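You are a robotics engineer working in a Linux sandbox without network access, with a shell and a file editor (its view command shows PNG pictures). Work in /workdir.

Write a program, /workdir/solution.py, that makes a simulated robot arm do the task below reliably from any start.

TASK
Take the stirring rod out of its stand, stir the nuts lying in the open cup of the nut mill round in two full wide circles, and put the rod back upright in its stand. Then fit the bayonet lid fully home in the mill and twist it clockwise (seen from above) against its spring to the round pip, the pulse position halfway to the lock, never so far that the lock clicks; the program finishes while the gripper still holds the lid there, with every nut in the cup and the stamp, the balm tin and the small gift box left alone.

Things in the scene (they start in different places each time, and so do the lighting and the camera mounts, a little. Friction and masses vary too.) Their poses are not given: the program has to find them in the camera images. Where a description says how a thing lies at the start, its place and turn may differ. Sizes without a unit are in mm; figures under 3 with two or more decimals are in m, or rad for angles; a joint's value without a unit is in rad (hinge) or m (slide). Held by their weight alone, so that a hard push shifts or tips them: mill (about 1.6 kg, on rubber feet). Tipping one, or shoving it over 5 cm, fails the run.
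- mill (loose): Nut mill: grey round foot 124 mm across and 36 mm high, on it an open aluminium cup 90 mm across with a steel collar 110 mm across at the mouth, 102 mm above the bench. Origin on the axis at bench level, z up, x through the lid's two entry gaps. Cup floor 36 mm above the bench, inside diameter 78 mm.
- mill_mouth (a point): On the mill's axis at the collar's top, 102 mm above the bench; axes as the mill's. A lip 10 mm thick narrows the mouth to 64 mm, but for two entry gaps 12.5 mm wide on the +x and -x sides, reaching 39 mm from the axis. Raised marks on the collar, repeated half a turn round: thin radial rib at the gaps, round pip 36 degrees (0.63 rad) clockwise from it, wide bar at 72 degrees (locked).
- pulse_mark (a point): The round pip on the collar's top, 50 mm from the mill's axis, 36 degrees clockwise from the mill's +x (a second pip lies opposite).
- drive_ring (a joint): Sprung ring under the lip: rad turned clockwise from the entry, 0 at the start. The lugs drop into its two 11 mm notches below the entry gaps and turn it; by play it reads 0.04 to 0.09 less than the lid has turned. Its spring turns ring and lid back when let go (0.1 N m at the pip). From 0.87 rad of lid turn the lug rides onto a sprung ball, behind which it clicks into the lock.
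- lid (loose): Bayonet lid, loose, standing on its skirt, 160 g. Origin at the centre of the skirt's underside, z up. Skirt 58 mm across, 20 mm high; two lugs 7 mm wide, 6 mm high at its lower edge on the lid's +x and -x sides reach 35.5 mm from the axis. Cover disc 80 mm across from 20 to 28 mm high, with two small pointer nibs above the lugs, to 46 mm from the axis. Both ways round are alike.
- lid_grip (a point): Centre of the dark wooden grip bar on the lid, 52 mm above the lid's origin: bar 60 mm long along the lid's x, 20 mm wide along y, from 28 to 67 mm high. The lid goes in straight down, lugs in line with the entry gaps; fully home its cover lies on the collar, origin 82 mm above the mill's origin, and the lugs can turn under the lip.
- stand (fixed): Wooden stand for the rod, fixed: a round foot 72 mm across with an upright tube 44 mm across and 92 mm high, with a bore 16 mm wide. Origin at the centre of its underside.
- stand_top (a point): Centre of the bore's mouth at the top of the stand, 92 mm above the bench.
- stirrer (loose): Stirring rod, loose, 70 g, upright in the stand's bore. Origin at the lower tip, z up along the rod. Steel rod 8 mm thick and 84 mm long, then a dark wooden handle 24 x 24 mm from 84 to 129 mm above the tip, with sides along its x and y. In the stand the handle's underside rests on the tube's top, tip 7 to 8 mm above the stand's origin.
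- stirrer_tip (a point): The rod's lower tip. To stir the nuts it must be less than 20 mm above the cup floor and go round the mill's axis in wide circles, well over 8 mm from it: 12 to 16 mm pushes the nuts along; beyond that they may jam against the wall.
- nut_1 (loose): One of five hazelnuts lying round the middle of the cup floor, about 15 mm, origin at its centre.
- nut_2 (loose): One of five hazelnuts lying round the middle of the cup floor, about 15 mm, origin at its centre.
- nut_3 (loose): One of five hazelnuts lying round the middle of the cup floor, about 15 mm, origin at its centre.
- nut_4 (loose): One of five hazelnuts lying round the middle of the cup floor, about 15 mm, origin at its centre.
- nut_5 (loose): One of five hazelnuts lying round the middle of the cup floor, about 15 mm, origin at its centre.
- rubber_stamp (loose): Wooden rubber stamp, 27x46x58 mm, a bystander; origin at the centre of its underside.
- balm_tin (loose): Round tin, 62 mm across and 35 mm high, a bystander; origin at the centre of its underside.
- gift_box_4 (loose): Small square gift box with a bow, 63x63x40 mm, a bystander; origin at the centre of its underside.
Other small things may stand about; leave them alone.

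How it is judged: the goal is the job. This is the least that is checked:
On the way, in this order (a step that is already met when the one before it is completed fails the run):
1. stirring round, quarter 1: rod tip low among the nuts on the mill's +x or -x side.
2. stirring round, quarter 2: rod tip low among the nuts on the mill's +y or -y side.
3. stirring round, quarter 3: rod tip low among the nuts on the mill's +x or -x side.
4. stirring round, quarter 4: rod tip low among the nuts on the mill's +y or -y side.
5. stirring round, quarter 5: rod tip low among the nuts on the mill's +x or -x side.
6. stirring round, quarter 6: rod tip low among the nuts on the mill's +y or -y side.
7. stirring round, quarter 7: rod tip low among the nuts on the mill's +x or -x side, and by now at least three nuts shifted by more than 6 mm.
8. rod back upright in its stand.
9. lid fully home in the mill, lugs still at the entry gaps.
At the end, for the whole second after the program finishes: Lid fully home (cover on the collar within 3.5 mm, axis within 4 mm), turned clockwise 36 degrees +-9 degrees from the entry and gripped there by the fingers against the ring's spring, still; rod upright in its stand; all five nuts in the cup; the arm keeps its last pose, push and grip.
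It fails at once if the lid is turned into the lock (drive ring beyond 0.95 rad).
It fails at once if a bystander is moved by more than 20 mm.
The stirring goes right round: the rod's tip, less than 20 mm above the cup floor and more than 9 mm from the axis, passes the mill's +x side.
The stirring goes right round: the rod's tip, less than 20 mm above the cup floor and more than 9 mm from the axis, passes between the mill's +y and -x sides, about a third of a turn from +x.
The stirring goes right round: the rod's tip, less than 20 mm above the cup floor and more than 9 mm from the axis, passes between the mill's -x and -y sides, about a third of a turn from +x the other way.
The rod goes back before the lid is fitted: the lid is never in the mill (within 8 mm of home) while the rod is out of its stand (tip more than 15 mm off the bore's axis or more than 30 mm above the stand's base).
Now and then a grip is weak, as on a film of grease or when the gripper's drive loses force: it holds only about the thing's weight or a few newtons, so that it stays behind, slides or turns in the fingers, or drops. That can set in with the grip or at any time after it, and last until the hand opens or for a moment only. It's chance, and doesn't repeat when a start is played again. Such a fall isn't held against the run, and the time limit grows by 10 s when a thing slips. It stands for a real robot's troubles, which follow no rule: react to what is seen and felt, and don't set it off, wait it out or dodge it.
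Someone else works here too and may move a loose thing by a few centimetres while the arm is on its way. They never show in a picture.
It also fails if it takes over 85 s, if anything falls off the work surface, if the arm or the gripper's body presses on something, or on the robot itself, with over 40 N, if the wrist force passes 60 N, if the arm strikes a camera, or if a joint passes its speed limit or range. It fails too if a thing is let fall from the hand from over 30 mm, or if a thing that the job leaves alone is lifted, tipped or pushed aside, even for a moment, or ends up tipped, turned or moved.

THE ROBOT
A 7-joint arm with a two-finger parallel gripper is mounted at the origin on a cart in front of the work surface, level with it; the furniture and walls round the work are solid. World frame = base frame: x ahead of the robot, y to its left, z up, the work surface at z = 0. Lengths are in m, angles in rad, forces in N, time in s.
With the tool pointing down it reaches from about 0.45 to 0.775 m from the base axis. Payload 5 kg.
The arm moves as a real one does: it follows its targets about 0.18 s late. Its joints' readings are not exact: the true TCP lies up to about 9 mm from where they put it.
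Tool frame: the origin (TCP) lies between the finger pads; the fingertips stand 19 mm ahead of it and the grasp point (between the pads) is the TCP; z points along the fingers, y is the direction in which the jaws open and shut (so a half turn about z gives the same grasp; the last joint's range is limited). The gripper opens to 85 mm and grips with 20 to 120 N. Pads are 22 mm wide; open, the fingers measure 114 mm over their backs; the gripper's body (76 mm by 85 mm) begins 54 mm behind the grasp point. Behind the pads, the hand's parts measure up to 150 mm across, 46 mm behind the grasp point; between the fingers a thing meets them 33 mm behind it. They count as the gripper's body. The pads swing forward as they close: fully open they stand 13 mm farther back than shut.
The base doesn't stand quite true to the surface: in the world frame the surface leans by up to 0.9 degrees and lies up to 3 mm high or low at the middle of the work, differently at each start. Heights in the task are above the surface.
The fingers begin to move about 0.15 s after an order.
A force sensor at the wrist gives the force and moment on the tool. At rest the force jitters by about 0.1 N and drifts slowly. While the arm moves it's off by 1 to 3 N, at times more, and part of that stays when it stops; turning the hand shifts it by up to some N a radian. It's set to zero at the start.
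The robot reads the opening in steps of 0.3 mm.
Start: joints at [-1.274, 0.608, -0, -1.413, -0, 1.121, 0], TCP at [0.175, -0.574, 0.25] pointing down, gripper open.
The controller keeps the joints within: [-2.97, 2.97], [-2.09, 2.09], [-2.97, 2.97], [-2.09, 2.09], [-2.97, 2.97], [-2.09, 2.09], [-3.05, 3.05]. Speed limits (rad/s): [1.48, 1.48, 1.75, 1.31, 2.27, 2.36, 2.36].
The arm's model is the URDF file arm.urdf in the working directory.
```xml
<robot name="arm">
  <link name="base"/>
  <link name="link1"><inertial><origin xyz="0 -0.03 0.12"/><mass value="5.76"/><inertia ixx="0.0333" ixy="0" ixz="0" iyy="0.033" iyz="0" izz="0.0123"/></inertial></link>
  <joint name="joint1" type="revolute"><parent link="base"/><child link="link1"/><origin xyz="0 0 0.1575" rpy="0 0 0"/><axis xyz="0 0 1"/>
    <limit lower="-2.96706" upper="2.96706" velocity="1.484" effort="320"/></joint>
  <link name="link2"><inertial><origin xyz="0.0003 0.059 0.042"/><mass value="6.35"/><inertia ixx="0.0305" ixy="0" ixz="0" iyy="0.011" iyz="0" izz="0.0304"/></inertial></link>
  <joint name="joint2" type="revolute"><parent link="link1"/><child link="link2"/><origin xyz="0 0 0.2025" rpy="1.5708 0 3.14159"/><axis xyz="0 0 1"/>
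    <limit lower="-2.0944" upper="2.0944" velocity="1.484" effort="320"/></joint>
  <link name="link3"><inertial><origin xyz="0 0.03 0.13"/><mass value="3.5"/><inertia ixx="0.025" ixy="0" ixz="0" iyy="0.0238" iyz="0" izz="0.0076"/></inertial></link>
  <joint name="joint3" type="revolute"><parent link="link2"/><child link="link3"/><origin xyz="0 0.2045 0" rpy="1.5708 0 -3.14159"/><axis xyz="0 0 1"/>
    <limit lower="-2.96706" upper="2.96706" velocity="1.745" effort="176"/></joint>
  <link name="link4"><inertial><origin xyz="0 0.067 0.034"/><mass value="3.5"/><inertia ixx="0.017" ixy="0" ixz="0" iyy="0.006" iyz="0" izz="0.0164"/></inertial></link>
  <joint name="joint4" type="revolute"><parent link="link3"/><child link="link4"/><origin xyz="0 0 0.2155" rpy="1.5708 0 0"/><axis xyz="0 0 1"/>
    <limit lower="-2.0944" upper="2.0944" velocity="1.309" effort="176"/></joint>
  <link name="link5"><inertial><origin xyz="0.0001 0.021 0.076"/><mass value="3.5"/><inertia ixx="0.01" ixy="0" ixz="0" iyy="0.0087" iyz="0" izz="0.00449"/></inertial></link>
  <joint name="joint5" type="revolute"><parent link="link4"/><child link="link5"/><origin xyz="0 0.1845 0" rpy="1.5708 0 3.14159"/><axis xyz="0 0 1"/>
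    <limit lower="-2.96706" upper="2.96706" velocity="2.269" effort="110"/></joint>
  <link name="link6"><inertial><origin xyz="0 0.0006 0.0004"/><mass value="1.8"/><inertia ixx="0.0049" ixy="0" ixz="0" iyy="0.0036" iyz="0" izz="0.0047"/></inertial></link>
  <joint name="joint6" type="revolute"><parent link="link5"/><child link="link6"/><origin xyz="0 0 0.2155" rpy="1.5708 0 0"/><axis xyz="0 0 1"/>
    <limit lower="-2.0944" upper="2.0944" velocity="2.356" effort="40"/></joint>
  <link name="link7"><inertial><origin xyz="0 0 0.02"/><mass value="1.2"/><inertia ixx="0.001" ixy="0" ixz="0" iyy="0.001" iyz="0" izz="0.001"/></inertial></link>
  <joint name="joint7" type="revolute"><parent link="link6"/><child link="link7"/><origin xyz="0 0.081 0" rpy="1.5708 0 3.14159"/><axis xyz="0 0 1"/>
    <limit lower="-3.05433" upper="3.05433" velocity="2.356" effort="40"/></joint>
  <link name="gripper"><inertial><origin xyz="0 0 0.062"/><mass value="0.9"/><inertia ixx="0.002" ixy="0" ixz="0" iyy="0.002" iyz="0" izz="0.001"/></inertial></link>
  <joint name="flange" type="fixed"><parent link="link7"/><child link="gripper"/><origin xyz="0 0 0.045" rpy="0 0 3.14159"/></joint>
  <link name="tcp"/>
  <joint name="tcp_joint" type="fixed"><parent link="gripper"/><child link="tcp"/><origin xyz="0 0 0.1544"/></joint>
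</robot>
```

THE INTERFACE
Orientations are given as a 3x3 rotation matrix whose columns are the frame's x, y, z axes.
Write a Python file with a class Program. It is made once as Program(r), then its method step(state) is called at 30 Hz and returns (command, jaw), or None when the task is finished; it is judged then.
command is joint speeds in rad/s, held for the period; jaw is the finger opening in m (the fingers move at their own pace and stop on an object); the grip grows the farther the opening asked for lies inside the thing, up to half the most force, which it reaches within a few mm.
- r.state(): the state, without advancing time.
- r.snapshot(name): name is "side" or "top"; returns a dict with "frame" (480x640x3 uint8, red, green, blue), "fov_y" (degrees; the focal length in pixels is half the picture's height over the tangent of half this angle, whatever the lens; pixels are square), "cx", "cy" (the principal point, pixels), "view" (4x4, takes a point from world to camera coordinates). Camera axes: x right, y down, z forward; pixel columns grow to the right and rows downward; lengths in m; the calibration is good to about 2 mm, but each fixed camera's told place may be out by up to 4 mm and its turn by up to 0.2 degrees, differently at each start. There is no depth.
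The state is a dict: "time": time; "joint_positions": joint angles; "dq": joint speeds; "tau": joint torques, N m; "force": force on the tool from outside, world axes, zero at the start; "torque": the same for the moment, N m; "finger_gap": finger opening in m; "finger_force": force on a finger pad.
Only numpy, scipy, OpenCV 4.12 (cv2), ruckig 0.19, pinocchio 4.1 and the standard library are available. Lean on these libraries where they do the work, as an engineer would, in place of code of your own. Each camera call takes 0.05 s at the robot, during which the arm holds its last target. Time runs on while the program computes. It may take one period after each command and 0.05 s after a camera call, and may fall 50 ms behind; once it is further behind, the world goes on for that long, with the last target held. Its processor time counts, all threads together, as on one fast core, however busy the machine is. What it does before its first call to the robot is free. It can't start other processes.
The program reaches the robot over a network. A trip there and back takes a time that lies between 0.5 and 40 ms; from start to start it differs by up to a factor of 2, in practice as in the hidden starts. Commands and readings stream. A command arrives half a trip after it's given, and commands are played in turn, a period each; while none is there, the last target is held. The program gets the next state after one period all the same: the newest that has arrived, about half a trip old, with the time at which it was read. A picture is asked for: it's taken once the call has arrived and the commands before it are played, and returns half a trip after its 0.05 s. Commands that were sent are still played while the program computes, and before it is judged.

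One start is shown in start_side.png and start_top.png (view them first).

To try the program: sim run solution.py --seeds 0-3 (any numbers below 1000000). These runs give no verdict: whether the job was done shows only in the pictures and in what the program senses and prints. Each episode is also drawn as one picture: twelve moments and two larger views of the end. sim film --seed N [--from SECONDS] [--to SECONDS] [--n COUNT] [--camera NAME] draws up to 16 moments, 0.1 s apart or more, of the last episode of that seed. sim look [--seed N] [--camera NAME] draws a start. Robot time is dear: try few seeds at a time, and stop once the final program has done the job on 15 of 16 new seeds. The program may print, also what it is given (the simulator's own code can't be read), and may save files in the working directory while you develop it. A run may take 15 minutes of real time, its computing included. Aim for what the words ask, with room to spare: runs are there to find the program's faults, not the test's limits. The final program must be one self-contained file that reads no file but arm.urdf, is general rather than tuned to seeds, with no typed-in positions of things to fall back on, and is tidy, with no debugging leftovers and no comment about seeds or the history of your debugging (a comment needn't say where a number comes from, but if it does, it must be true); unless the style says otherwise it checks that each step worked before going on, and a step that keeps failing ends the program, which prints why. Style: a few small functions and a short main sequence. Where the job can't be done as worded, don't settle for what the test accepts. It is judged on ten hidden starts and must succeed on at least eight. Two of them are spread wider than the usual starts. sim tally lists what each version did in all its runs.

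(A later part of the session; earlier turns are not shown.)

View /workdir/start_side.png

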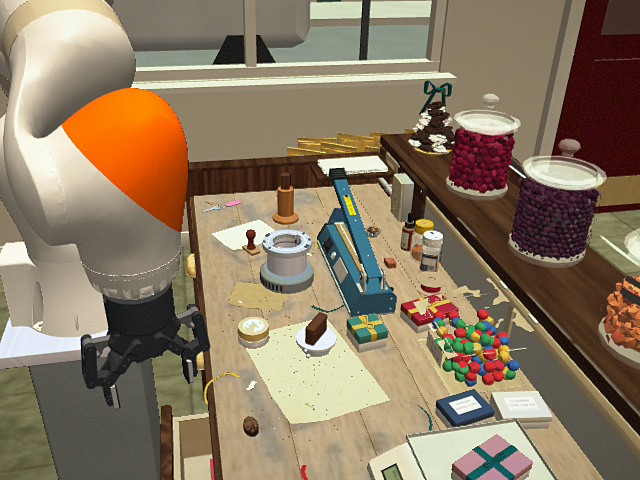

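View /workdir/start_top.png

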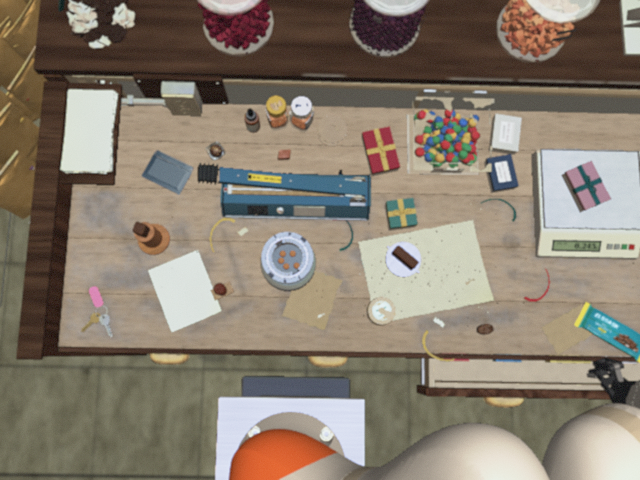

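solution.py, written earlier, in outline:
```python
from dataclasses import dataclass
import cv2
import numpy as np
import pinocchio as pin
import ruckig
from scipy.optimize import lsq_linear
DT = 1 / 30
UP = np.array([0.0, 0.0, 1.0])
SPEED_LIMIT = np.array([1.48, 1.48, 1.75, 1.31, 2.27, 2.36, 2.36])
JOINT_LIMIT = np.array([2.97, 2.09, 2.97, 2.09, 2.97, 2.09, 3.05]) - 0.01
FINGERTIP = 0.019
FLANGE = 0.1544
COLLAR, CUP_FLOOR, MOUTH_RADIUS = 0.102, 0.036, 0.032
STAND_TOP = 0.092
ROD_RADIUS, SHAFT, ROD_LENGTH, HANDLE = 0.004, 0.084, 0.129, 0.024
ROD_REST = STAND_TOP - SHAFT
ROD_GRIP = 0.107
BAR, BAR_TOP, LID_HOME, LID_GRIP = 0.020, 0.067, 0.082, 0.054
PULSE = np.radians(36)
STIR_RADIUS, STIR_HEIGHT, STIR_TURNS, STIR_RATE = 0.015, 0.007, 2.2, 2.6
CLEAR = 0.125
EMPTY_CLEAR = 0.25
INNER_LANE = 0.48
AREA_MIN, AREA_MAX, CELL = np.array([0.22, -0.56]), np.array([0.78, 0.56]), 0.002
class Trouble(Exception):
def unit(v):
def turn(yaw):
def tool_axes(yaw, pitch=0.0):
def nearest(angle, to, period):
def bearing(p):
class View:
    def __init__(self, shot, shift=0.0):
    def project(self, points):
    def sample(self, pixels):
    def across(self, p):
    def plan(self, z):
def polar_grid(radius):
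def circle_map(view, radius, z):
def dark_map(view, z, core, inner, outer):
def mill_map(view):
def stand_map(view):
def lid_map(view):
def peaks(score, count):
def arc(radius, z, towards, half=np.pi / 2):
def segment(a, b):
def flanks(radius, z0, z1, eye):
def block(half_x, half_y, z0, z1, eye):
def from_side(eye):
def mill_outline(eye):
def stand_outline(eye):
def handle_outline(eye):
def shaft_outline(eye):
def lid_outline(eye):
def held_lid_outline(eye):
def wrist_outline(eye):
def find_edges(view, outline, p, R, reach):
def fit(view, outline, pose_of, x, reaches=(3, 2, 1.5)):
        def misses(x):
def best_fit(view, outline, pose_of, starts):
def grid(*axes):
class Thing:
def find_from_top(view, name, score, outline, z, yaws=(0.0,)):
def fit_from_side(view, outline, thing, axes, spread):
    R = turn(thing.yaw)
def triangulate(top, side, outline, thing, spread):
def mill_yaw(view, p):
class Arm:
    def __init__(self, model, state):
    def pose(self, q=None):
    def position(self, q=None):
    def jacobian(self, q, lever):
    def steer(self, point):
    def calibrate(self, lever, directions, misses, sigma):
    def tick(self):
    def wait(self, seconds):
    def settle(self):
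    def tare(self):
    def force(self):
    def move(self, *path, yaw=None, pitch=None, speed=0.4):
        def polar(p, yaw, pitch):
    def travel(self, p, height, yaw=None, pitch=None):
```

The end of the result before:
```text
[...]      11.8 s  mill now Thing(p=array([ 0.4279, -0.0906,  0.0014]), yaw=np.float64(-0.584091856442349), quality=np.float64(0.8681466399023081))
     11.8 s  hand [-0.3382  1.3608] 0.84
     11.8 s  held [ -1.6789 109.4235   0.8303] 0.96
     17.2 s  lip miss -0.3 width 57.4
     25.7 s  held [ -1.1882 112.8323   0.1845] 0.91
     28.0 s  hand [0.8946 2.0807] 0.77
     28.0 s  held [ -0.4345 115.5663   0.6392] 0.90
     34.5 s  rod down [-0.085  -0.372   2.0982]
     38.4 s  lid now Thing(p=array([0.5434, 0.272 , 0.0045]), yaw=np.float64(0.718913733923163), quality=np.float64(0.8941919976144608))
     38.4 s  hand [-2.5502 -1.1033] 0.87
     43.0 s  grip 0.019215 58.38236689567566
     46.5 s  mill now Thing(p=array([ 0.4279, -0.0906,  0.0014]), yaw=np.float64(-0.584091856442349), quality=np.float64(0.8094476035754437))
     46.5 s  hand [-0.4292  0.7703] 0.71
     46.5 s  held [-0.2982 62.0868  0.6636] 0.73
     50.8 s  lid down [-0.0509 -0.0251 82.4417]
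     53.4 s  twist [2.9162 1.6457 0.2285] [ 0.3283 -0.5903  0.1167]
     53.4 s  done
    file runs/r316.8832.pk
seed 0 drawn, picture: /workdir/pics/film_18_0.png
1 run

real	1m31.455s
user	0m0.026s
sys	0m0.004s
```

View /workdir/pics/film_18_0.png

```bash
cd /workdir; cat > sh.py <<'E'
import pickle,sys
from solution import *
d=pickle.load(open(sys.argv[1],'rb')); T=[]
for s in d['shots'][2:]:
    if s['name']!='side': continue
    v=View(s['shot']); p,R=s['pose']; c=np.round(v.project(p+[0,0,-.02])); k=4; w,h=40,75
    im=cv2.resize(cv2.getRectSubPix(s['shot']['frame'],(2*w+1,2*h+1),tuple(c)),None,fx=k,fy=k,interpolation=cv2.INTER_NEAREST)[...,::-1].copy()
    u=v.project(p+R@s['point']); cv2.circle(im,tuple(np.round((u-c+[w,h]+.5)*k-.5).astype(int)),2,(0,255,0),-1)
    cv2.putText(im,f"{s['state']['time']:.1f}",(3,20),0,.7,(0,255,255),2); T.append(im)
while len(T)%6: T.append(0*T[0])
cv2.imwrite('z.png',np.vstack([np.hstack(T[i:i+6]) for i in range(0,len(T),6)]))
E
cat > lg.py <<'E'
import pickle,sys,numpy as np
np.set_printoptions(precision=2,suppress=True,linewidth=200)
d=pickle.load(open(sys.argv[1],'rb')); a,b,n=float(sys.argv[2]),float(sys.argv[3]),int(sys.argv[4])
for st,p,t,y,j in d['log'][::n]:
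    if a<=st['time']<=b: print(f"{st['time']:.2f}",(t*1e3).round(1),((p-t)*1e3).round(1),f'{np.degrees(y):.1f}',st['force'].round(1),st['torque'],f"j{j*1e3:.1f} g{st['finger_gap']*1e3:.1f} f{st['finger_force']:.0f}")
E
python sh.py runs/r316.8832.pk; python lg.py runs/r316.8832.pk 0 54 8
```

View /workdir/z.png

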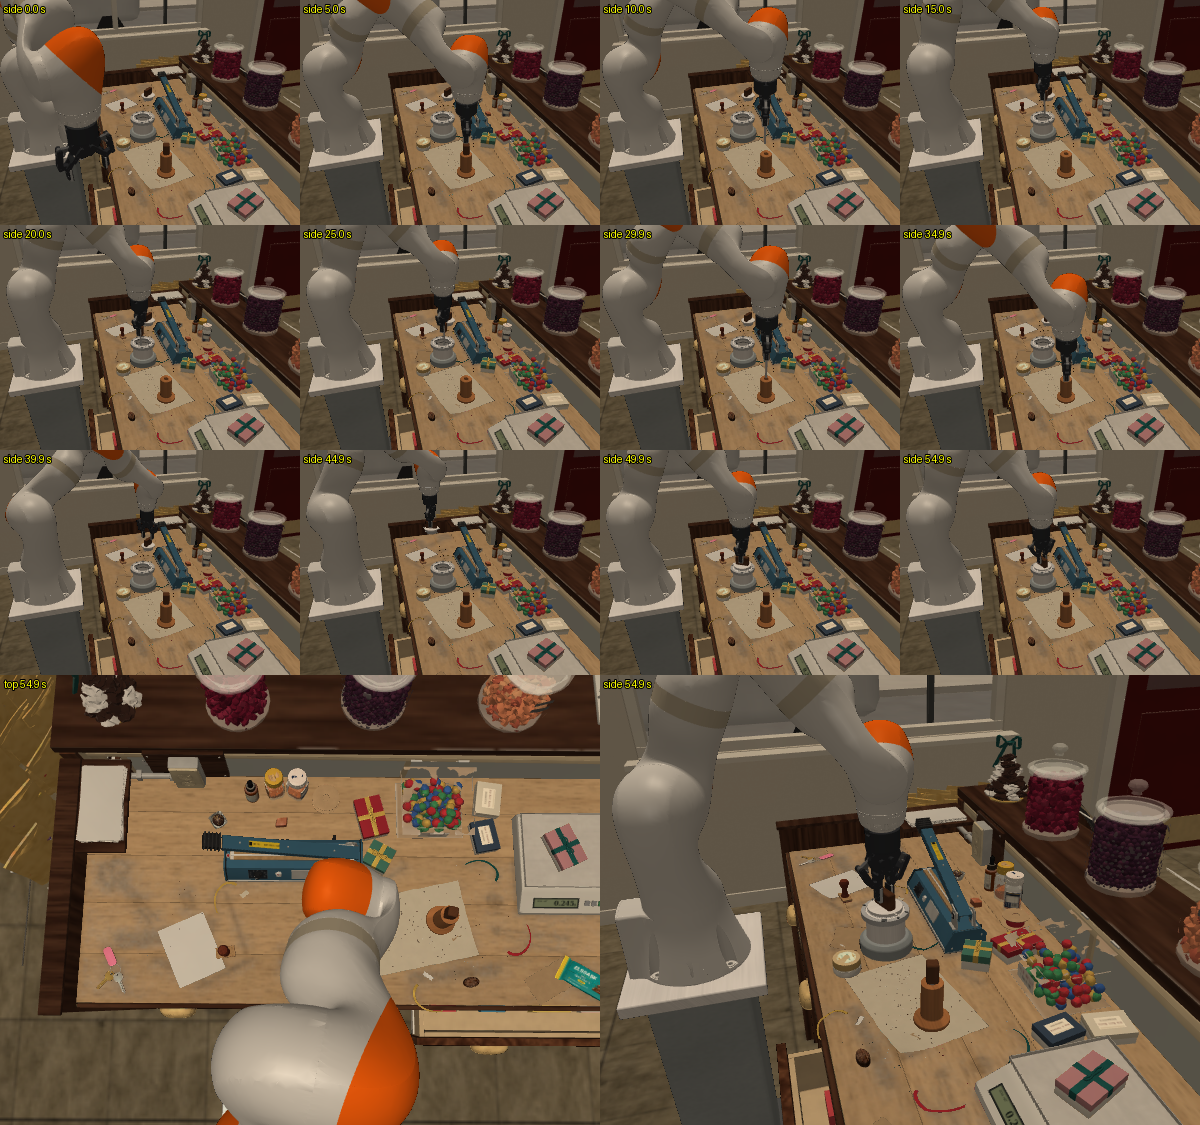

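```text
0.00 [ 175.5 -573.8  250.3] [ 0. -0.  0.] -73.0 [0. 0. 0.] [-0.   -0.   -0.01] j0.0 g85.4 f0
0.55 [ 177.6 -573.   250.3] [21.9  8.7 -0. ] -68.8 [-1.6 -0.4 -0.8] [-0.03  0.08  0.02] j0.0 g71.1 f0
0.82 [ 220.7 -554.9  250.3] [70.4 38.7 -0.1] -51.7 [-4.4 -1.4  0.7] [-0.06  0.12  0.  ] j0.0 g30.8 f0
1.08 [ 316.5 -499.   250.1] [72.4 61.5 -0. ] -30.7 [-0.4  1.3  0.8] [-0.04  0.    0.  ] j0.0 g0.0 f0
1.35 [ 405.9 -419.8  250.1] [40.3 49.  -0.1] -15.8 [ 0.2  2.5 -2.4] [ 0.04 -0.07  0.01] j0.0 g0.0 f0
1.62 [ 448.4 -368.1  249.1] [  6.3   8.8 -14.3] -13.6 [0.4 2.1 1.3] [ 0.08 -0.06  0.01] j0.0 g0.0 f0
1.88 [ 454.6 -360.   220.3] [  0.1   0.8 -35.1] -13.5 [ 0.1 -0.2  0.1] [0.01 0.01 0.01] j0.0 g0.0 f0
2.15 [ 454.6 -359.2  183.8] [-0.   0.  -5.5] -13.4 [-1.   0.5 -1.8] [0.01 0.01 0.01] j0.0 g0.0 f0
2.42 [ 450.3 -359.9  175.8] [ 0.1  0.  -0.3] -13.4 [-0.7 -0.1 -0.5] [-0.    0.01 -0.  ] j0.0 g0.0 f0
2.73 [ 451.3 -359.9  172.5] [  3.    0.6 -10.5] -13.4 [-0.5  0.2 -0.3] [-0.01  0.03  0.02] j0.0 g0.0 f0
3.00 [ 454.1 -359.3  162.4] [ 0.4  0.  -1.2] -13.4 [-0.6 -0.6 -0.2] [ 0.    0.01 -0.01] j0.0 g0.0 f0
3.27 [ 454.5 -359.2  161.2] [ 0.1 -0.  -0. ] -13.4 [-0.2  0.  -0.1] [ 0.01 -0.01  0.  ] j0.0 g0.0 f0
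3.53 [ 454.5 -359.2  160.7] [ 0.   0.  -1.1] -13.4 [-0.4  0.2 -0.2] [0.01 0.01 0.01] j0.0 g0.0 f0
3.80 [ 454.5 -359.2  159.2] [ 0.  -0.  -1.2] -13.4 [-0.5 -0.2 -0.1] [ 0.    0.03 -0.  ] j0.0 g0.0 f0
4.07 [ 454.5 -359.2  157.6] [ 0.   0.  -1.2] -13.4 [-0.7  0.1  0.4] [0.03 0.02 0.03] j0.0 g0.0 f0
4.33 [ 454.5 -359.2  156. ] [ 0.  -0.  -1.2] -13.4 [-0.7  0.  -0.2] [-0.01  0.01  0.01] j0.0 g0.0 f0
4.60 [ 454.6 -359.2  155.1] [-0.1 -0.1  0.9] -13.4 [-1.2  1.1  5.2] [ 0.23  0.18 -0.  ] j0.0 g0.0 f3
4.87 [ 455.  -356.8  154.4] [-0.5 -2.4  2.8] -13.4 [-0.5 -0.  -0.3] [0.02 0.03 0.  ] j0.0 g0.0 f0
5.13 [ 454.5 -359.   156.9] [ 0.  -0.2  0.3] -13.4 [-1.  -0.3 -0.3] [-0.01  0.03 -0.  ] j0.0 g0.0 f0
5.40 [ 454.5 -359.2  157.2] [ 0. -0.  0.] -13.4 [-0.8 -0.  -0.3] [0.02 0.03 0.01] j52.0 g11.0 f0
5.67 [ 454.5 -359.2  157.2] [ 0.  0. -0.] -13.4 [-0.7 -0.1  0.2] [-0.    0.02  0.01] j52.0 g50.6 f0
5.93 [ 454.6 -359.3  154.1] [ -0.1   0.  -12.9] -13.4 [0.1 0.1 1.1] [-0.    0.01  0.02] j52.0 g51.9 f0
6.20 [ 454.5 -359.3  136. ] [  0.    0.  -16.1] -13.4 [-0.6 -0.3  0.4] [ 0.01  0.02 -0.  ] j52.0 g51.9 f0
6.47 [ 454.5 -359.2  116.8] [ 0.1 -0.  -4.6] -13.4 [-1.2 -0.3 -0.7] [-0.    0.01  0.01] j52.0 g51.9 f0
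6.73 [ 454.5 -359.2  112.5] [ 0.   0.  -0.3] -13.4 [-0.5 -0.   0.1] [0.01 0.02 0.01] j52.0 g51.9 f0
7.00 [ 454.5 -359.2  112.2] [ 0.1 -0.   0. ] -13.4 [-0.7  0.4 -0.1] [0.02 0.02 0.02] j38.7 g51.9 f0
7.27 [ 454.5 -359.2  112.2] [ 0.  0. -0.] -13.4 [-1.   0.2 -0.1] [ 0.01  0.02 -0.  ] j28.3 g32.9 f0
7.53 [ 454.4 -359.8  112.4] [ 0.1  0.4 -0.1] -13.4 [-4.3 -9.9  6.2] [-2.08  0.94 -0.01] j21.7 g26.2 f5
7.80 [ 454.2 -360.7  112.7] [-0.   0.6 -0.3] -13.4 [-5.  -9.7  8.4] [-2.2   1.09  0.  ] j11.0 g23.5 f58
8.07 [ 454.1 -360.9  112.7] [-0.1  0.3 -0.2] -13.4 [-2.3 -5.1  5.3] [-1.16  0.43 -0.01] j11.0 g23.5 f58
8.33 [ 453.9 -361.     7.5] [ 0.2  0.3 17.4] -13.4 [-1.1 -5.8 -2.8] [-1.12  0.19  0.02] j11.0 g23.5 f59
8.60 [ 453.9 -360.9   35.1] [ 0.1  0.3 29.8] -13.4 [-1.  -3.3 -2.4] [-0.64  0.21  0.02] j11.0 g23.5 f59
8.87 [ 454.1 -360.8   74.2] [ 0.   0.2 29.1] -13.4 [-1.7 -0.9 -2.3] [-0.26  0.13  0.  ] j11.0 g23.5 f59
9.13 [ 454.2 -360.7  104.8] [-0.1  0.1  4.8] -13.4 [-0.4 -0.3  0.4] [-0.    0.02 -0.  ] j11.0 g23.5 f59
9.40 [ 454.  -360.6  109.2] [ 0.1 -0.   0.3] -13.4 [-0.5 -0.1 -0.8] [0.   0.   0.02] j11.0 g23.5 f59
9.72 [ 453.9 -360.5  111.9] [ 0.1 -0.  13.8] -13.4 [-1.  -0.4 -2.4] [-0.    0.01  0.02] j11.0 g23.5 f59
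9.98 [ 451.2 -358.3  128.9] [-19.6  15.6   4.4] -20.0 [-0.4 -0.4 -0.7] [-0.06 -0.06 -0.  ] j11.0 g23.5 f59
10.25 [ 418.3 -332.2  133.3] [-33.7  26.8   0.1] -30.4 [-2.2  0.4 -0.8] [0. 0. 0.] j11.0 g23.5 f59
10.52 [ 383.  -301.9  133.5] [-0.2 23.8 -0.2] -36.0 [-1.9 -0.9 -0.8] [-0.01  0.11  0.01] j11.0 g23.5 f59
10.78 [ 391.1 -261.4  133.3] [22.8 59.2  0. ] -34.0 [-2.8 -3.  -0.8] [-0.09  0.07 -0.01] j11.0 g23.5 f59
11.05 [ 420.8 -180.   133.3] [11.3 61.3  0. ] -31.2 [ 2.5  0.8 -0.8] [ 0.06 -0.04 -0.01] j11.0 g23.5 f59
11.32 [ 431.1 -110.6  133.3] [-3.2 19.8  0. ] -33.5 [-0.7  0.8 -0.8] [ 0.12 -0.02  0.  ] j11.0 g23.5 f59
11.58 [428.2 -92.1 133.4] [-0.3  1.3 -0. ] -33.5 [-0.6  0.4 -1.1] [0.03 0.01 0.01] j11.0 g23.5 f59
11.90 [426.3 -89.1 131.2] [ 0.1  0.  -1.3] -33.5 [-0.1 -0.1 -1. ] [0.01 0.01 0.01] j11.0 g23.5 f59
12.17 [426.8 -89.4 122.2] [  0.8  -1.  -24.6] -33.5 [-0.5 -0.1 -0.5] [0.02 0.03 0.01] j11.0 g23.5 f59
12.43 [427.6 -90.5  94.9] [ 0.2 -0.2 -5.5] -33.5 [-0.8  0.4 -1.6] [ 0.01 -0.    0.01] j11.0 g23.5 f59
12.70 [427.8 -90.7  89.6] [ 0.1  0.  -0.3] -33.5 [-0.3  0.  -1. ] [0.02 0.01 0.01] j11.0 g23.5 f59
12.97 [429.6 -88.2  89.4] [ 7.6 11.4  0. ] -33.5 [-0.5 -1.1 -0.2] [-0.03  0.02 -0.  ] j11.0 g23.5 f59
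13.23 [437.6 -76.1  89.3] [1.3 2.  0. ] -33.5 [-0.1  0.4 -1.2] [ 0.04 -0.   -0.02] j11.0 g23.5 f59
13.50 [438.7 -74.2  89.3] [0.2 0.1 0. ] -33.5 [-0.9 -0.  -1. ] [ 0.03  0.01 -0.01] j11.0 g23.5 f59
13.77 [439.  -73.8  89.3] [0.8 1.1 0. ] -33.5 [-0.9 -0.1 -0.7] [-0.01  0.03 -0.02] j11.0 g23.5 f59
14.03 [440.  -72.3  89.3] [0.9 1.3 0. ] -33.5 [-0.9  0.3 -0.8] [0.02 0.02 0.01] j11.0 g23.5 f59
14.30 [441.2 -70.6  89.3] [0.9 1.4 0. ] -33.5 [-0.6  0.2 -0.8] [0.02 0.01 0.02] j11.0 g23.5 f59
14.57 [442.4 -68.7  89.3] [0.9 1.3 0. ] -33.5 [-0.6 -0.4 -0.7] [0.01 0.02 0.01] j11.0 g23.5 f59
14.83 [443.5 -67.   89.3] [1.  1.4 0. ] -33.5 [-0.8 -0.1 -1.2] [-0.01  0.01  0.01] j11.0 g23.5 f59
15.10 [443.5 -66.9  89.3] [-0.3 -0.5  0. ] -33.5 [-0.5  0.2 -0.7] [-0.    0.02  0.02] j11.0 g23.5 f59
15.37 [441.5 -70.3  89.3] [-11.5 -18.5   0. ] -33.5 [ 0.5  0.9 -1.2] [ 0.09 -0.03  0.01] j11.0 g23.5 f59
15.63 [424.6 -96.8  89.3] [ -9.4 -13.1   0. ] -33.5 [-0.3 -1.  -0.9] [-0.02  0.02  0.  ] j11.0 g23.5 f59
15.90 [ 415.8 -109.    89.3] [-0.6 -0.9  0. ] -33.5 [-0.5  0.1 -1.1] [0.01 0.02 0.01] j11.0 g23.5 f59
16.17 [ 415.1 -109.9   89.3] [-0.1 -0.3  0. ] -33.5 [-0.5  0.3 -0.9] [ 0.02 -0.01  0.01] j11.0 g23.5 f59
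16.43 [ 414.6 -110.6   89.3] [-0.8 -1.2  0. ] -33.5 [-0.8 -0.2 -0.8] [0.03 0.02 0.02] j11.0 g23.5 f59
16.70 [ 413.5 -112.3   89.3] [-0.8 -1.3  0. ] -33.5 [-0.6  0.4 -1.1] [0.03 0.01 0.01] j11.0 g23.5 f59
16.97 [ 412.3 -114.    89.3] [-0.8 -1.3  0. ] -33.5 [-0.5 -0.2 -1.1] [ 0.02  0.   -0.  ] j11.0 g23.5 f59
17.23 [ 412.1 -114.2   89.4] [0.4 0.5 0. ] -33.5 [-0.3 -0.1 -0.8] [0.02 0.01 0.01] j11.0 g23.5 f59
17.50 [ 413.8 -111.5   88.5] [  3.8   8.1 -11.1] -32.9 [-0.7 -0.5 -0.4] [-0.04  0.03  0.01] j11.0 g23.5 f59
17.77 [ 418.  -103.9   70. ] [  1.6   0.6 -10.6] -33.5 [-0.9  0.4 -2. ] [0.03 0.   0.01] j11.0 g23.5 f59
18.03 [ 419.4 -103.3   60. ] [ 0.2  0.  -0.7] -33.5 [-0.3 -0.  -0.8] [0.02 0.   0.01] j11.0 g23.5 f59
18.30 [ 419.5 -103.2   59.4] [ 2.4 -1.2 -1. ] -33.5 [ 0.  -0.  -0.7] [ 0.02 -0.01  0.01] j11.0 g23.5 f59
18.57 [ 424.6 -105.    57.3] [ 7.5 -0.1 -2.9] -33.5 [-0.9  0.3 -0.4] [0.02 0.01 0.  ] j11.0 g23.5 f59
18.83 [ 434.2 -103.8   53.4] [ 6.1  4.7 -3. ] -33.5 [-0.6  0.8 -0.9] [ 0.01  0.02 -0.01] j11.0 g23.5 f59
19.10 [441.  -96.8  49.4] [ 1.8  7.5 -3. ] -33.5 [-0.3 -0.3 -0.8] [0.01 0.   0.01] j11.0 g23.5 f59
19.37 [441.8 -86.9  45.5] [-3.4  6.9 -1.1] -33.5 [-0.6 -0.4 -1.7] [-0.    0.01 -0.01] j11.0 g23.5 f59
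19.63 [436.1 -78.8  44.4] [-6.9  3.  -0. ] -33.5 [-0.4  0.8 -0.8] [ 0.05 -0.01  0.  ] j11.0 g23.5 f59
19.90 [426.7 -76.3  44.4] [-7.4 -2.1 -0. ] -33.5 [-1.2  0.  -0.9] [0.03 0.   0.01] j11.0 g23.5 f59
20.17 [417.6 -80.4  44.3] [-4.2 -6.3  0. ] -33.5 [-0.4 -0.2 -0.8] [ 0.02  0.01 -0.01] j11.0 g23.5 f59
20.43 [413.4 -89.3  44.3] [ 0.8 -7.6  0. ] -33.5 [-0.5  0.3 -0.8] [ 0.02  0.02 -0.  ] j11.0 g23.5 f59
20.70 [415.8 -98.8  44.3] [ 5.5 -5.4  0. ] -33.5 [-0.2  0.1 -1.5] [0.02 0.01 0.02] j11.0 g23.5 f59
20.97 [ 423.7 -104.7   44.3] [ 7.7 -0.7  0. ] -33.5 [-0.2 -0.5 -1.4] [ 0.01  0.03 -0.01] j11.0 g23.5 f59
21.23 [ 433.6 -104.1   44.3] [6.4 4.4 0. ] -33.5 [ 0.3 -0.3 -0.8] [ 0.01  0.02 -0.01] j11.0 g23.5 f59
21.50 [440.7 -97.3  44.3] [2.1 7.4 0. ] -33.5 [-0.4  0.  -1.4] [ 0.02 -0.02 -0.01] j11.0 g23.5 f59
21.77 [442.  -87.5  44.3] [-3.1  7.   0. ] -33.5 [ 0.1  0.8 -0.4] [ 0.01 -0.01 -0.01] j11.0 g23.5 f59
22.03 [436.6 -79.2  44.3] [-6.8  3.4  0.1] -33.5 [-0.5  0.4 -0.5] [0.04 0.   0.  ] j11.0 g23.5 f59
22.30 [427.3 -76.3  44.3] [-7.4 -1.8  0. ] -33.5 [-0.1  0.8 -0.9] [ 0.03 -0.    0.  ] j11.0 g23.5 f59
22.57 [418.1 -79.9  44.3] [-4.5 -6.2  0. ] -33.5 [-0.6  0.2 -0.5] [0.03 0.01 0.01] j11.0 g23.5 f59
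22.83 [413.4 -88.6  44.3] [ 0.5 -7.7  0. ] -33.5 [-0.1  0.8 -1. ] [ 0.02  0.01 -0.01] j11.0 g23.5 f59
23.10 [415.4 -98.3  44.3] [ 5.3 -5.6  0. ] -33.5 [-1.   0.5 -0.7] [0.01 0.01 0.  ] j11.0 g23.5 f59
23.37 [ 423.1 -104.4   44.3] [ 7.7 -1.   0.1] -33.5 [-0.3  0.4 -0.5] [-0.    0.02  0.  ] j11.0 g23.5 f59
23.63 [ 433.  -104.3   44.3] [6.5 4.1 0. ] -33.5 [-0.2 -0.1 -1.2] [-0.01  0.01  0.01] j11.0 g23.5 f59
23.90 [440.5 -97.9  44.3] [2.4 7.3 0. ] -33.5 [-0.   0.1 -1.1] [ 0.   -0.02  0.01] j11.0 g23.5 f59
24.17 [442.1 -88.1  44.3] [-2.8  7.1  0. ] -33.5 [-0.3  0.  -0.8] [ 0.02 -0.    0.01] j11.0 g23.5 f59
24.43 [438.9 -80.9  44.3] [-0.5  0.8  0. ] -33.5 [-0.6 -0.2 -0.5] [0.01 0.03 0.  ] j11.0 g23.5 f59
24.75 [438.3 -80.1  44.4] [0.1 0.  6. ] -33.5 [-0.8  0.  -1.2] [-0.   -0.    0.01] j11.0 g23.5 f59
25.02 [438.2 -80.   63. ] [ 0.2 -0.  41.5] -33.5 [-0.9 -0.9 -2.9] [0.02 0.01 0.01] j11.0 g23.5 f59
25.28 [438.9 -80.2 114.3] [-0.5  0.1 19. ] -33.5 [-0.2 -0.6  1. ] [0.01 0.01 0.01] j11.0 g23.5 f59
25.55 [438.5 -80.  132. ] [-0.1 -0.   1.3] -33.5 [-0.5 -0.3 -0.7] [ 0.02  0.01 -0.  ] j11.0 g23.5 f59
25.88 [438.7 -80.3 129.9] [ 0.1 -1.2  0.1] -33.4 [-0.5  0.2 -0.6] [ 0.02  0.02 -0.  ] j11.0 g23.5 f59
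26.14 [438.5 -88.8 129.7] [ -2.8 -34.   -0.7] -29.6 [ 0.6  1.4 -2. ] [ 0.1  -0.01 -0.01] j11.0 g23.5 f59
26.41 [ 432.2 -145.6  128.5] [-17.8 -68.9  -1.6] -21.3 [ 1.6  0.  -0.9] [ 0.09 -0.03  0.02] j11.0 g23.5 f59
26.68 [ 407.2 -234.4  126.5] [-23.3 -50.2  -1.2] -14.7 [-1.1  0.5 -0.6] [-0.06  0.01  0.01] j11.0 g23.5 f59
26.94 [ 382.6 -288.5  125.2] [  5.9 -18.5  -0.1] -13.7 [-2.3 -0.7 -0.7] [-0.04  0.1   0.01] j11.0 g23.5 f59
27.21 [ 401.6 -316.5  125.3] [ 35.2 -28.6  -0.3] -13.6 [-2.4 -0.  -0.7] [0.05 0.06 0.02] j11.0 g23.5 f59
27.48 [ 442.9 -350.   124.8] [11.7 -9.3 -7.8] -13.5 [ 0.  -0.2  0. ] [-0.04 -0.06  0.02] j11.0 g23.5 f59
27.74 [ 453.7 -358.6  113.3] [ 0.9 -0.6 -4.1] -13.4 [-0.7 -0.3 -1.4] [-0.    0.01  0.01] j11.0 g23.5 f59
28.01 [ 456.  -358.5  108. ] [ 0.1 -0.1 -0.2] -13.4 [-0.8 -0.2 -0.9] [0.02 0.02 0.  ] j11.0 g23.5 f59
28.32 [ 455.8 -358.8  104.8] [ -1.2  -0.4 -10. ] -13.4 [-0.6  0.2  0.1] [0. 0. 0.] j11.0 g23.5 f59
28.59 [ 454.5 -359.1   95.2] [ 0.  -0.2 -1. ] -13.4 [-0.6 -0.2 -1.5] [0.   0.01 0.  ] j11.0 g23.5 f59
28.86 [ 454.5 -359.2   94.2] [ 0.1 -0.  -0.3] -13.4 [-0.3  0.4 -0.8] [ 0.02  0.02 -0.02] j11.0 g23.5 f59
29.12 [ 454.5 -359.2   93.1] [ 0.1 -0.  -1.9] -13.4 [-0.1  0.  -0.6] [0.03 0.03 0.  ] j11.0 g23.5 f59
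29.39 [ 454.5 -359.2   90.5] [ 0.1 -0.  -2. ] -13.4 [-0.8  0.1 -1. ] [ 0.02  0.01 -0.01] j11.0 g23.5 f59
29.66 [ 454.5 -359.2   87.9] [ 0.1 -0.  -2. ] -13.4 [-0.4 -0.1 -1.3] [0.01 0.02 0.  ] j11.0 g23.5 f59
29.93 [ 454.5 -359.2   85.2] [ 0. -0. -2.] -13.4 [-0.4  0.3 -1.2] [0.01 0.01 0.01] j11.0 g23.5 f59
30.19 [ 454.4 -359.2   83.3] [ 0.1 -0.  -0.5] -13.4 [-0.5 -0.1 -0.7] [0.01 0.   0.01] j11.0 g23.5 f59
30.46 [ 454.5 -359.4   78. ] [  0.    0.2 -16.9] -13.4 [-1.  -1.5 -0. ] [-0.31  0.19  0.01] j11.0 g23.5 f59
30.73 [ 454.5 -359.4   54.6] [  0.1   0.2 -20.2] -13.4 [-2.7 -1.1 -0.5] [-0.48  0.28 -0.01] j11.0 g23.5 f59
30.99 [ 454.4 -359.6   28.1] [  0.1   0.3 -17. ] -13.4 [-2.  -2.4  0.5] [-0.69  0.33 -0.  ] j11.0 g23.5 f59
31.26 [ 454.4 -359.5   11.9] [ 0.2  0.3 -1.7] -13.4 [-1.7 -3.2 -0.9] [-0.87  0.31 -0.01] j11.0 g23.5 f60
31.52 [ 454.4 -359.6   10.3] [ 0.1  0.4 -0.1] -13.4 [-1.9 -3.6 -0.2] [-0.82  0.34  0.01] j11.0 g23.5 f59
31.79 [ 454.4 -359.5   10.2] [ 0.1  0.3 -0. ] -13.4 [-2.  -3.5 -0.1] [-0.82  0.36  0.  ] j11.0 g23.5 f59
32.06 [ 454.4 -359.5   10.2] [ 0.1  0.3 -0. ] -13.4 [-2.  -3.5  0.1] [-0.81  0.36  0.  ] j11.0 g23.5 f59
32.33 [ 454.5 -359.6   10.3] [ 0.1  0.4 -0.7] -13.4 [-2.  -3.5  0. ] [-0.8   0.35  0.01] j11.0 g23.5 f59
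32.59 [ 454.4 -359.6    9.2] [ 0.1  0.3 -1.2] -13.4 [-2.1 -4.   0.1] [-0.83  0.36  0.  ] j11.0 g23.5 f60
32.86 [ 454.4 -359.6    7.6] [ 0.2  0.3 -1.2] -13.4 [-2.3 -3.7  0. ] [-0.81  0.37  0.02] j11.0 g23.5 f60
33.12 [ 454.4 -359.6    6.1] [ 0.1  0.4 -1.3] -13.4 [-2.2 -3.4  0.2] [-0.82  0.38  0.02] j11.0 g23.5 f60
33.39 [ 454.4 -359.6    4.5] [ 0.1  0.4 -1.3] -13.4 [-2.2 -3.4  0.3] [-0.84  0.36 -0.  ] j11.0 g23.5 f60
33.66 [ 454.5 -359.6    2.9] [ 0.1  0.4 -1.3] -13.4 [-1.9 -3.8 -0. ] [-0.84  0.36 -0.  ] j11.0 g23.5 f60
33.92 [ 454.4 -359.6    1.3] [ 0.2  0.4 -1.2] -13.4 [-2.  -3.9  0.5] [-0.87  0.38  0.02] j11.0 g23.5 f60
34.19 [ 454.4 -359.6   -0.3] [ 0.2  0.4 -1.3] -13.4 [-2.1 -4.1 -0. ] [-0.86  0.36  0.01] j11.0 g23.5 f60
34.46 [ 454.4 -359.6   -0.3] [0.1 0.  0.6] -13.4 [-1.3 -1.8 -1.1] [-0.38  0.19  0.  ] j50.0 g23.5 f59
34.73 [ 454.4 -359.6    0.2] [ 0.  -0.   0.1] -13.4 [-0.5  0.1  0.4] [ 0.01  0.01 -0.  ] j50.0 g39.0 f0
34.99 [ 454.8 -359.7  116.8] [ 0.1 -0.  14.4] -13.4 [-0.5 -0.1 -1.3] [ 0.03 -0.   -0.01] j50.0 g50.0 f0
35.26 [ 454.9 -359.7  148.1] [-0.   0.  53.8] -13.4 [-0.6 -1.7 -0.6] [0.01 0.01 0.01] j50.0 g50.0 f0
35.52 [ 455.4 -360.2  216.3] [ 1.1  1.1 32.1] -13.5 [-0.3 -0.8  2.5] [-0.    0.02  0.01] j50.0 g50.0 f0
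35.79 [ 463.2 -352.5  247.1] [27.4 34.4  2.9] -9.8 [-1.4 -0.8  0.3] [-0.09  0.11  0.01] j50.0 g50.0 f0
36.06 [ 506.7 -293.8  249.8] [41.7 79.6  0.2] 0.3 [-0.4 -0.6  1.7] [-0.09  0.03 -0.  ] j50.0 g50.0 f0
36.33 [ 559.4 -186.5  250. ] [25.8 92.6  0. ] 11.0 [ 0.8 -2.5 -0.6] [-0.02 -0.    0.01] j50.0 g50.0 f0
36.59 [590.2 -64.5 250. ] [ 5.7 96.9  0. ] 21.8 [-0.1  1.  -0.5] [-0.01 -0.02  0.01] j50.0 g50.0 f0
36.86 [594.5  62.2 250. ] [-15.1  96.6   0. ] 32.5 [-1.8 -1.8  0. ] [ 0.   -0.06  0.01] j50.0 g50.0 f0
37.12 [572.6 184.9 250. ] [-23.1  67.6  -0. ] 40.4 [-1.4 -0.7  0.7] [0.08 0.02 0.01] j50.0 g50.0 f0
37.39 [547.9 257.9 249.7] [-5.4 13.7 -9.8] 41.5 [-1.1  0.8  0.8] [0.12 0.06 0.  ] j50.0 g50.0 f0
37.66 [543.2 271.  224.8] [ -0.3   0.8 -49.8] 41.4 [-1.5 -1.1  2.2] [0.01 0.03 0.01] j50.0 g50.0 f0
37.92 [543.3 271.9 160.9] [ -0.    0.  -30.2] 41.2 [-0.4 -1.5 -1. ] [0.02 0.01 0.01] j50.0 g50.0 f0
38.19 [543.3 272.  132.1] [ 0.2  0.1 -2.6] 41.2 [-0.5 -0.9 -0.1] [-0.    0.02  0.02] j50.0 g50.0 f0
38.51 [540.9 272.4 128.7] [ 0.1  0.  -1.4] 41.2 [-0.5 -0.7  0.1] [0.   0.02 0.02] j50.0 g50.0 f0
38.77 [541.6 272.4 120. ] [  1.5  -0.3 -22.3] 41.2 [ 0.1 -0.2  1.1] [0.   0.03 0.02] j50.0 g50.0 f0
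39.04 [543.1 272.   96.4] [ 0.4  0.  -3.9] 41.2 [-0.6 -0.2 -1. ] [0.   0.03 0.02] j50.0 g50.0 f0
39.31 [543.4 272.   92.7] [ 0.1  0.  -0.2] 41.2 [-0.7 -0.3 -0. ] [0.01 0.03 0.01] j50.0 g50.0 f0
39.58 [543.4 272.1  92.1] [ 0.  -0.  -1.6] 41.2 [-0.6 -0.1 -0.1] [0.01 0.02 0.01] j50.0 g50.0 f0
39.84 [543.4 272.   89.8] [ 0.  0. -2.] 41.2 [-0.7 -0.2  0.1] [0.01 0.04 0.01] j50.0 g50.0 f0
40.11 [543.4 272.   87.2] [ 0.  0. -2.] 41.2 [-0.9 -0.5 -0.1] [-0.01  0.02  0.01] j50.0 g50.0 f0
40.38 [543.4 272.   84.5] [ 0.  0. -2.] 41.2 [-0.8 -0.4  0.1] [ 0.01  0.01 -0.  ] j50.0 g50.0 f0
40.64 [543.4 272.   81.9] [ 0.   0.  -1.4] 41.2 [-0.6 -0.4  0.3] [ 0.03  0.02 -0.01] j50.0 g50.0 f0
40.91 [543.4 272.1  80.6] [ 0.  -0.  -3.1] 41.2 [-0.8 -0.2  0.1] [ 0.01  0.04 -0.01] j50.0 g50.0 f0
41.17 [543.5 272.1  71.7] [ -0.1  -0.  -12.6] 41.2 [-0.3 -0.6  0.7] [-0.01  0.01  0.  ] j50.0 g50.0 f0
41.44 [543.4 272.   59.7] [ 0.   0.1 -1.2] 41.2 [-0.6 -0.4 -0.6] [ 0.02  0.02 -0.01] j50.0 g50.0 f0
41.71 [543.4 272.   58.6] [ 0.   0.  -0.1] 41.2 [-0.8 -0.4 -0.1] [0.03 0.03 0.02] j47.3 g50.0 f0
41.98 [543.4 272.   58.5] [0. 0. 0.] 41.2 [-0.5 -0.2 -0.2] [0.   0.02 0.01] j29.7 g40.9 f0
42.24 [543.4 272.   58.5] [0. 0. 0.] 41.2 [-0.7 -0.2 -0.1] [0.01 0.02 0.02] j23.0 g27.4 f0
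42.51 [543.5 272.   58.5] [-0.  0.  0.] 41.2 [-0.5 -0.5  0.2] [0.01 0.01 0.  ] j14.5 g20.7 f0
42.77 [543.5 272.1  58.7] [-0.1 -0.  -0.1] 41.2 [-1.2 -0.9  4.3] [0.03 0.26 0.03] j6.5 g19.2 f58
43.04 [543.4 272.1   4.7] [ 0. -0.  0.] 41.2 [-1.1 -0.5  2.4] [0.07 0.19 0.01] j6.5 g19.2 f58
43.31 [543.3 271.9   8.2] [ 0.2  0.2 25.3] 41.2 [-0.5 -1.7 -3.2] [0.03 0.03 0.01] j6.5 g19.2 f59
43.58 [543.6 272.1  53.1] [-0.1 -0.  56.3] 41.2 [ 0.2 -0.4 -4.2] [0.02 0.01 0.01] j6.5 g19.2 f59
43.84 [543.9 272.3 119.9] [-3.3 -1.6 23.3] 40.3 [-1.4 -0.7  0.2] [0.01 0.01 0.01] j6.5 g19.2 f59
44.11 [533.1 266.8 141.6] [-21.5 -10.7   1.7] 24.8 [ 0.4 -0.4 -1.2] [ 0.03 -0.04  0.01] j6.5 g19.2 f59
44.38 [504.2 252.4 143.3] [-23.8 -11.9   0.1] -1.1 [-1.5 -0.1 -3.6] [0.03 0.02 0.02] j6.5 g19.2 f59
44.64 [473.  236.8 143.3] [-23.9 -12.    0. ] -25.3 [ 0.7 -2.  -2.3] [0.03 0.01 0.01] j6.5 g19.2 f59
44.91 [442.5 221.4 143.4] [-12.2 -12.5  -0. ] -33.8 [-0.2  1.3 -2.1] [0.04 0.08 0.01] j6.5 g19.2 f59
45.17 [433.9 197.  143.3] [ 10.2 -47.2   0. ] -32.8 [-1.2  1.4 -1.6] [ 0.17  0.07 -0.01] j6.5 g19.2 f59
45.44 [449.2 125.5 143.3] [  6.9 -73.2   0.1] -35.0 [-0.6  0.2 -3. ] [ 0.08 -0.02  0.02] j6.5 g19.2 f59
45.71 [455.8  29.1 143.3] [ -8.4 -71.3   0.1] -37.0 [-0.5  0.6 -1.4] [ 0.01 -0.04 -0.  ] j6.5 g19.2 f59
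45.98 [443.6 -55.4 143.3] [-12.9 -33.1   0. ] -34.0 [ 0.1 -2.4 -2.9] [-0.12  0.01 -0.01] j6.5 g19.2 f59
46.24 [430.  -87.6 143.3] [-2.1 -3.1  0. ] -33.5 [-0.7 -1.1 -1.6] [-0.04  0.04 -0.  ] j6.5 g18.9 f64
46.51 [427.2 -90.  135.8] [-0.  -0.2 -0. ] -33.5 [-0.5  0.2 -2.4] [0.01 0.01 0.02] j6.5 g18.9 f64
46.83 [427.3 -90.2 132.3] [  0.4  -0.4 -17.2] -33.5 [-0.8 -0.  -1. ] [0.03 0.02 0.01] j6.5 g18.9 f64
47.09 [427.6 -90.6 112. ] [ 0.3 -0.1 -4.6] -33.5 [-0.8  0.6 -1.8] [0.03 0.01 0.01] j6.5 g18.9 f64
47.36 [427.8 -90.7 107.6] [ 0.1 -0.  -0.2] -33.5 [-0.5  0.2 -1.9] [0.02 0.02 0.01] j6.5 g18.9 f64
47.62 [427.8 -90.7 107.2] [ 0.1 -0.  -1.1] -33.5 [-0.6  0.1 -2. ] [0.02 0.02 0.01] j6.5 g18.9 f64
47.89 [427.8 -90.7 105.4] [ 0.1 -0.  -1.6] -33.5 [ 0.2  0.4 -2. ] [0.02 0.01 0.01] j6.5 g18.9 f64
48.16 [427.8 -90.7 103.3] [ 0.1 -0.  -1.6] -33.5 [-0.5 -0.2 -2.1] [0.03 0.01 0.01] j6.5 g18.9 f64
48.42 [427.8 -90.7 101.2] [ 0.1  0.  -1.6] -33.5 [-0.3  0.2 -2. ] [ 0.04  0.02 -0.  ] j6.5 g18.9 f64
48.69 [427.8 -90.7  99. ] [ 0.1 -0.  -1.6] -33.5 [-0.1 -0.  -1.7] [0.03 0.01 0.01] j6.5 g18.9 f64
48.96 [427.8 -90.7  96.9] [ 0.1 -0.  -1.6] -33.5 [-0.2  0.  -1.8] [0.02 0.01 0.01] j6.5 g18.9 f64
49.23 [427.8 -90.7  94.7] [ 0.1 -0.1 -1.6] -33.5 [-0.8  0.6 -1.8] [0.02 0.02 0.01] j6.5 g18.9 f64
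49.49 [427.8 -90.7  92.6] [ 0.1 -0.  -1.6] -33.5 [-0.5 -0.1 -1.7] [0.03 0.01 0.01] j6.5 g18.9 f64
49.76 [427.8 -90.7  90.4] [ 0.1 -0.  -1.6] -33.5 [-0.4 -0.  -1.9] [0.04 0.02 0.01] j6.5 g18.9 f64
50.02 [427.8 -90.7  88.3] [ 0.1 -0.  -1.6] -33.5 [-0.1  0.4 -1.8] [ 0.01 -0.   -0.01] j6.5 g18.9 f64
50.29 [427.8 -90.7  86.2] [ 0.1  0.  -1.6] -33.5 [-0.1  0.  -2. ] [ 0.02  0.02 -0.01] j6.5 g18.9 f64
50.56 [427.8 -90.7  84. ] [ 0.1 -0.  -1.6] -33.5 [-0.4  0.2 -2.3] [0.01 0.02 0.01] j6.5 g18.9 f64
50.83 [427.7 -90.8  84.3] [0.1 0.  0.5] -33.5 [-0.5  0.2 -1.9] [0.01 0.02 0.  ] j6.5 g18.9 f64
51.09 [427.7 -90.7  84.7] [ 0.1 -0.1  0.1] -33.5 [-0.3 -0.  -2.3] [ 0.02  0.01 -0.  ] j6.5 g18.9 f64
51.36 [427.7 -90.8  84.7] [0.1 0.  0. ] -33.5 [-0.4  0.  -2.2] [0.03 0.03 0.01] j6.5 g18.9 f64
51.62 [427.8 -90.7  84.6] [ 0.1 -0.  -0. ] -35.1 [-0.3  0.  -2. ] [0.03 0.01 0.01] j6.5 g18.9 f64
51.89 [427.8 -90.7  84.5] [ 0.1 -0.  -0. ] -41.7 [-0.9  0.2 -2.1] [0.   0.03 0.  ] j6.5 g18.9 f64
52.16 [427.7 -90.7  84.5] [ 0.1 -0.  -0. ] -51.5 [ 0.2  1.  -2.2] [ 0.2  -0.11  0.05] j6.5 g18.9 f64
52.42 [427.9 -90.7  84.4] [-0. -0. -0.] -61.2 [ 1.1  1.  -1.3] [ 0.44 -0.42  0.06] j6.5 g18.9 f64
52.69 [428.1 -90.6  84.4] [-0.1 -0.  -0.1] -67.8 [ 2.5  1.9 -2.2] [ 0.46 -0.57  0.08] j6.5 g18.9 f64
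52.96 [428.2 -90.6  84.3] [-0.1 -0.  -0. ] -69.5 [ 2.2  1.3 -1.4] [ 0.4  -0.62  0.11] j6.5 g18.9 f64
53.23 [428.3 -90.5  84.3] [-0.2 -0.1 -0. ] -69.5 [ 2.4  1.4 -1.5] [ 0.35 -0.55  0.13] j6.5 g18.9 f64
```

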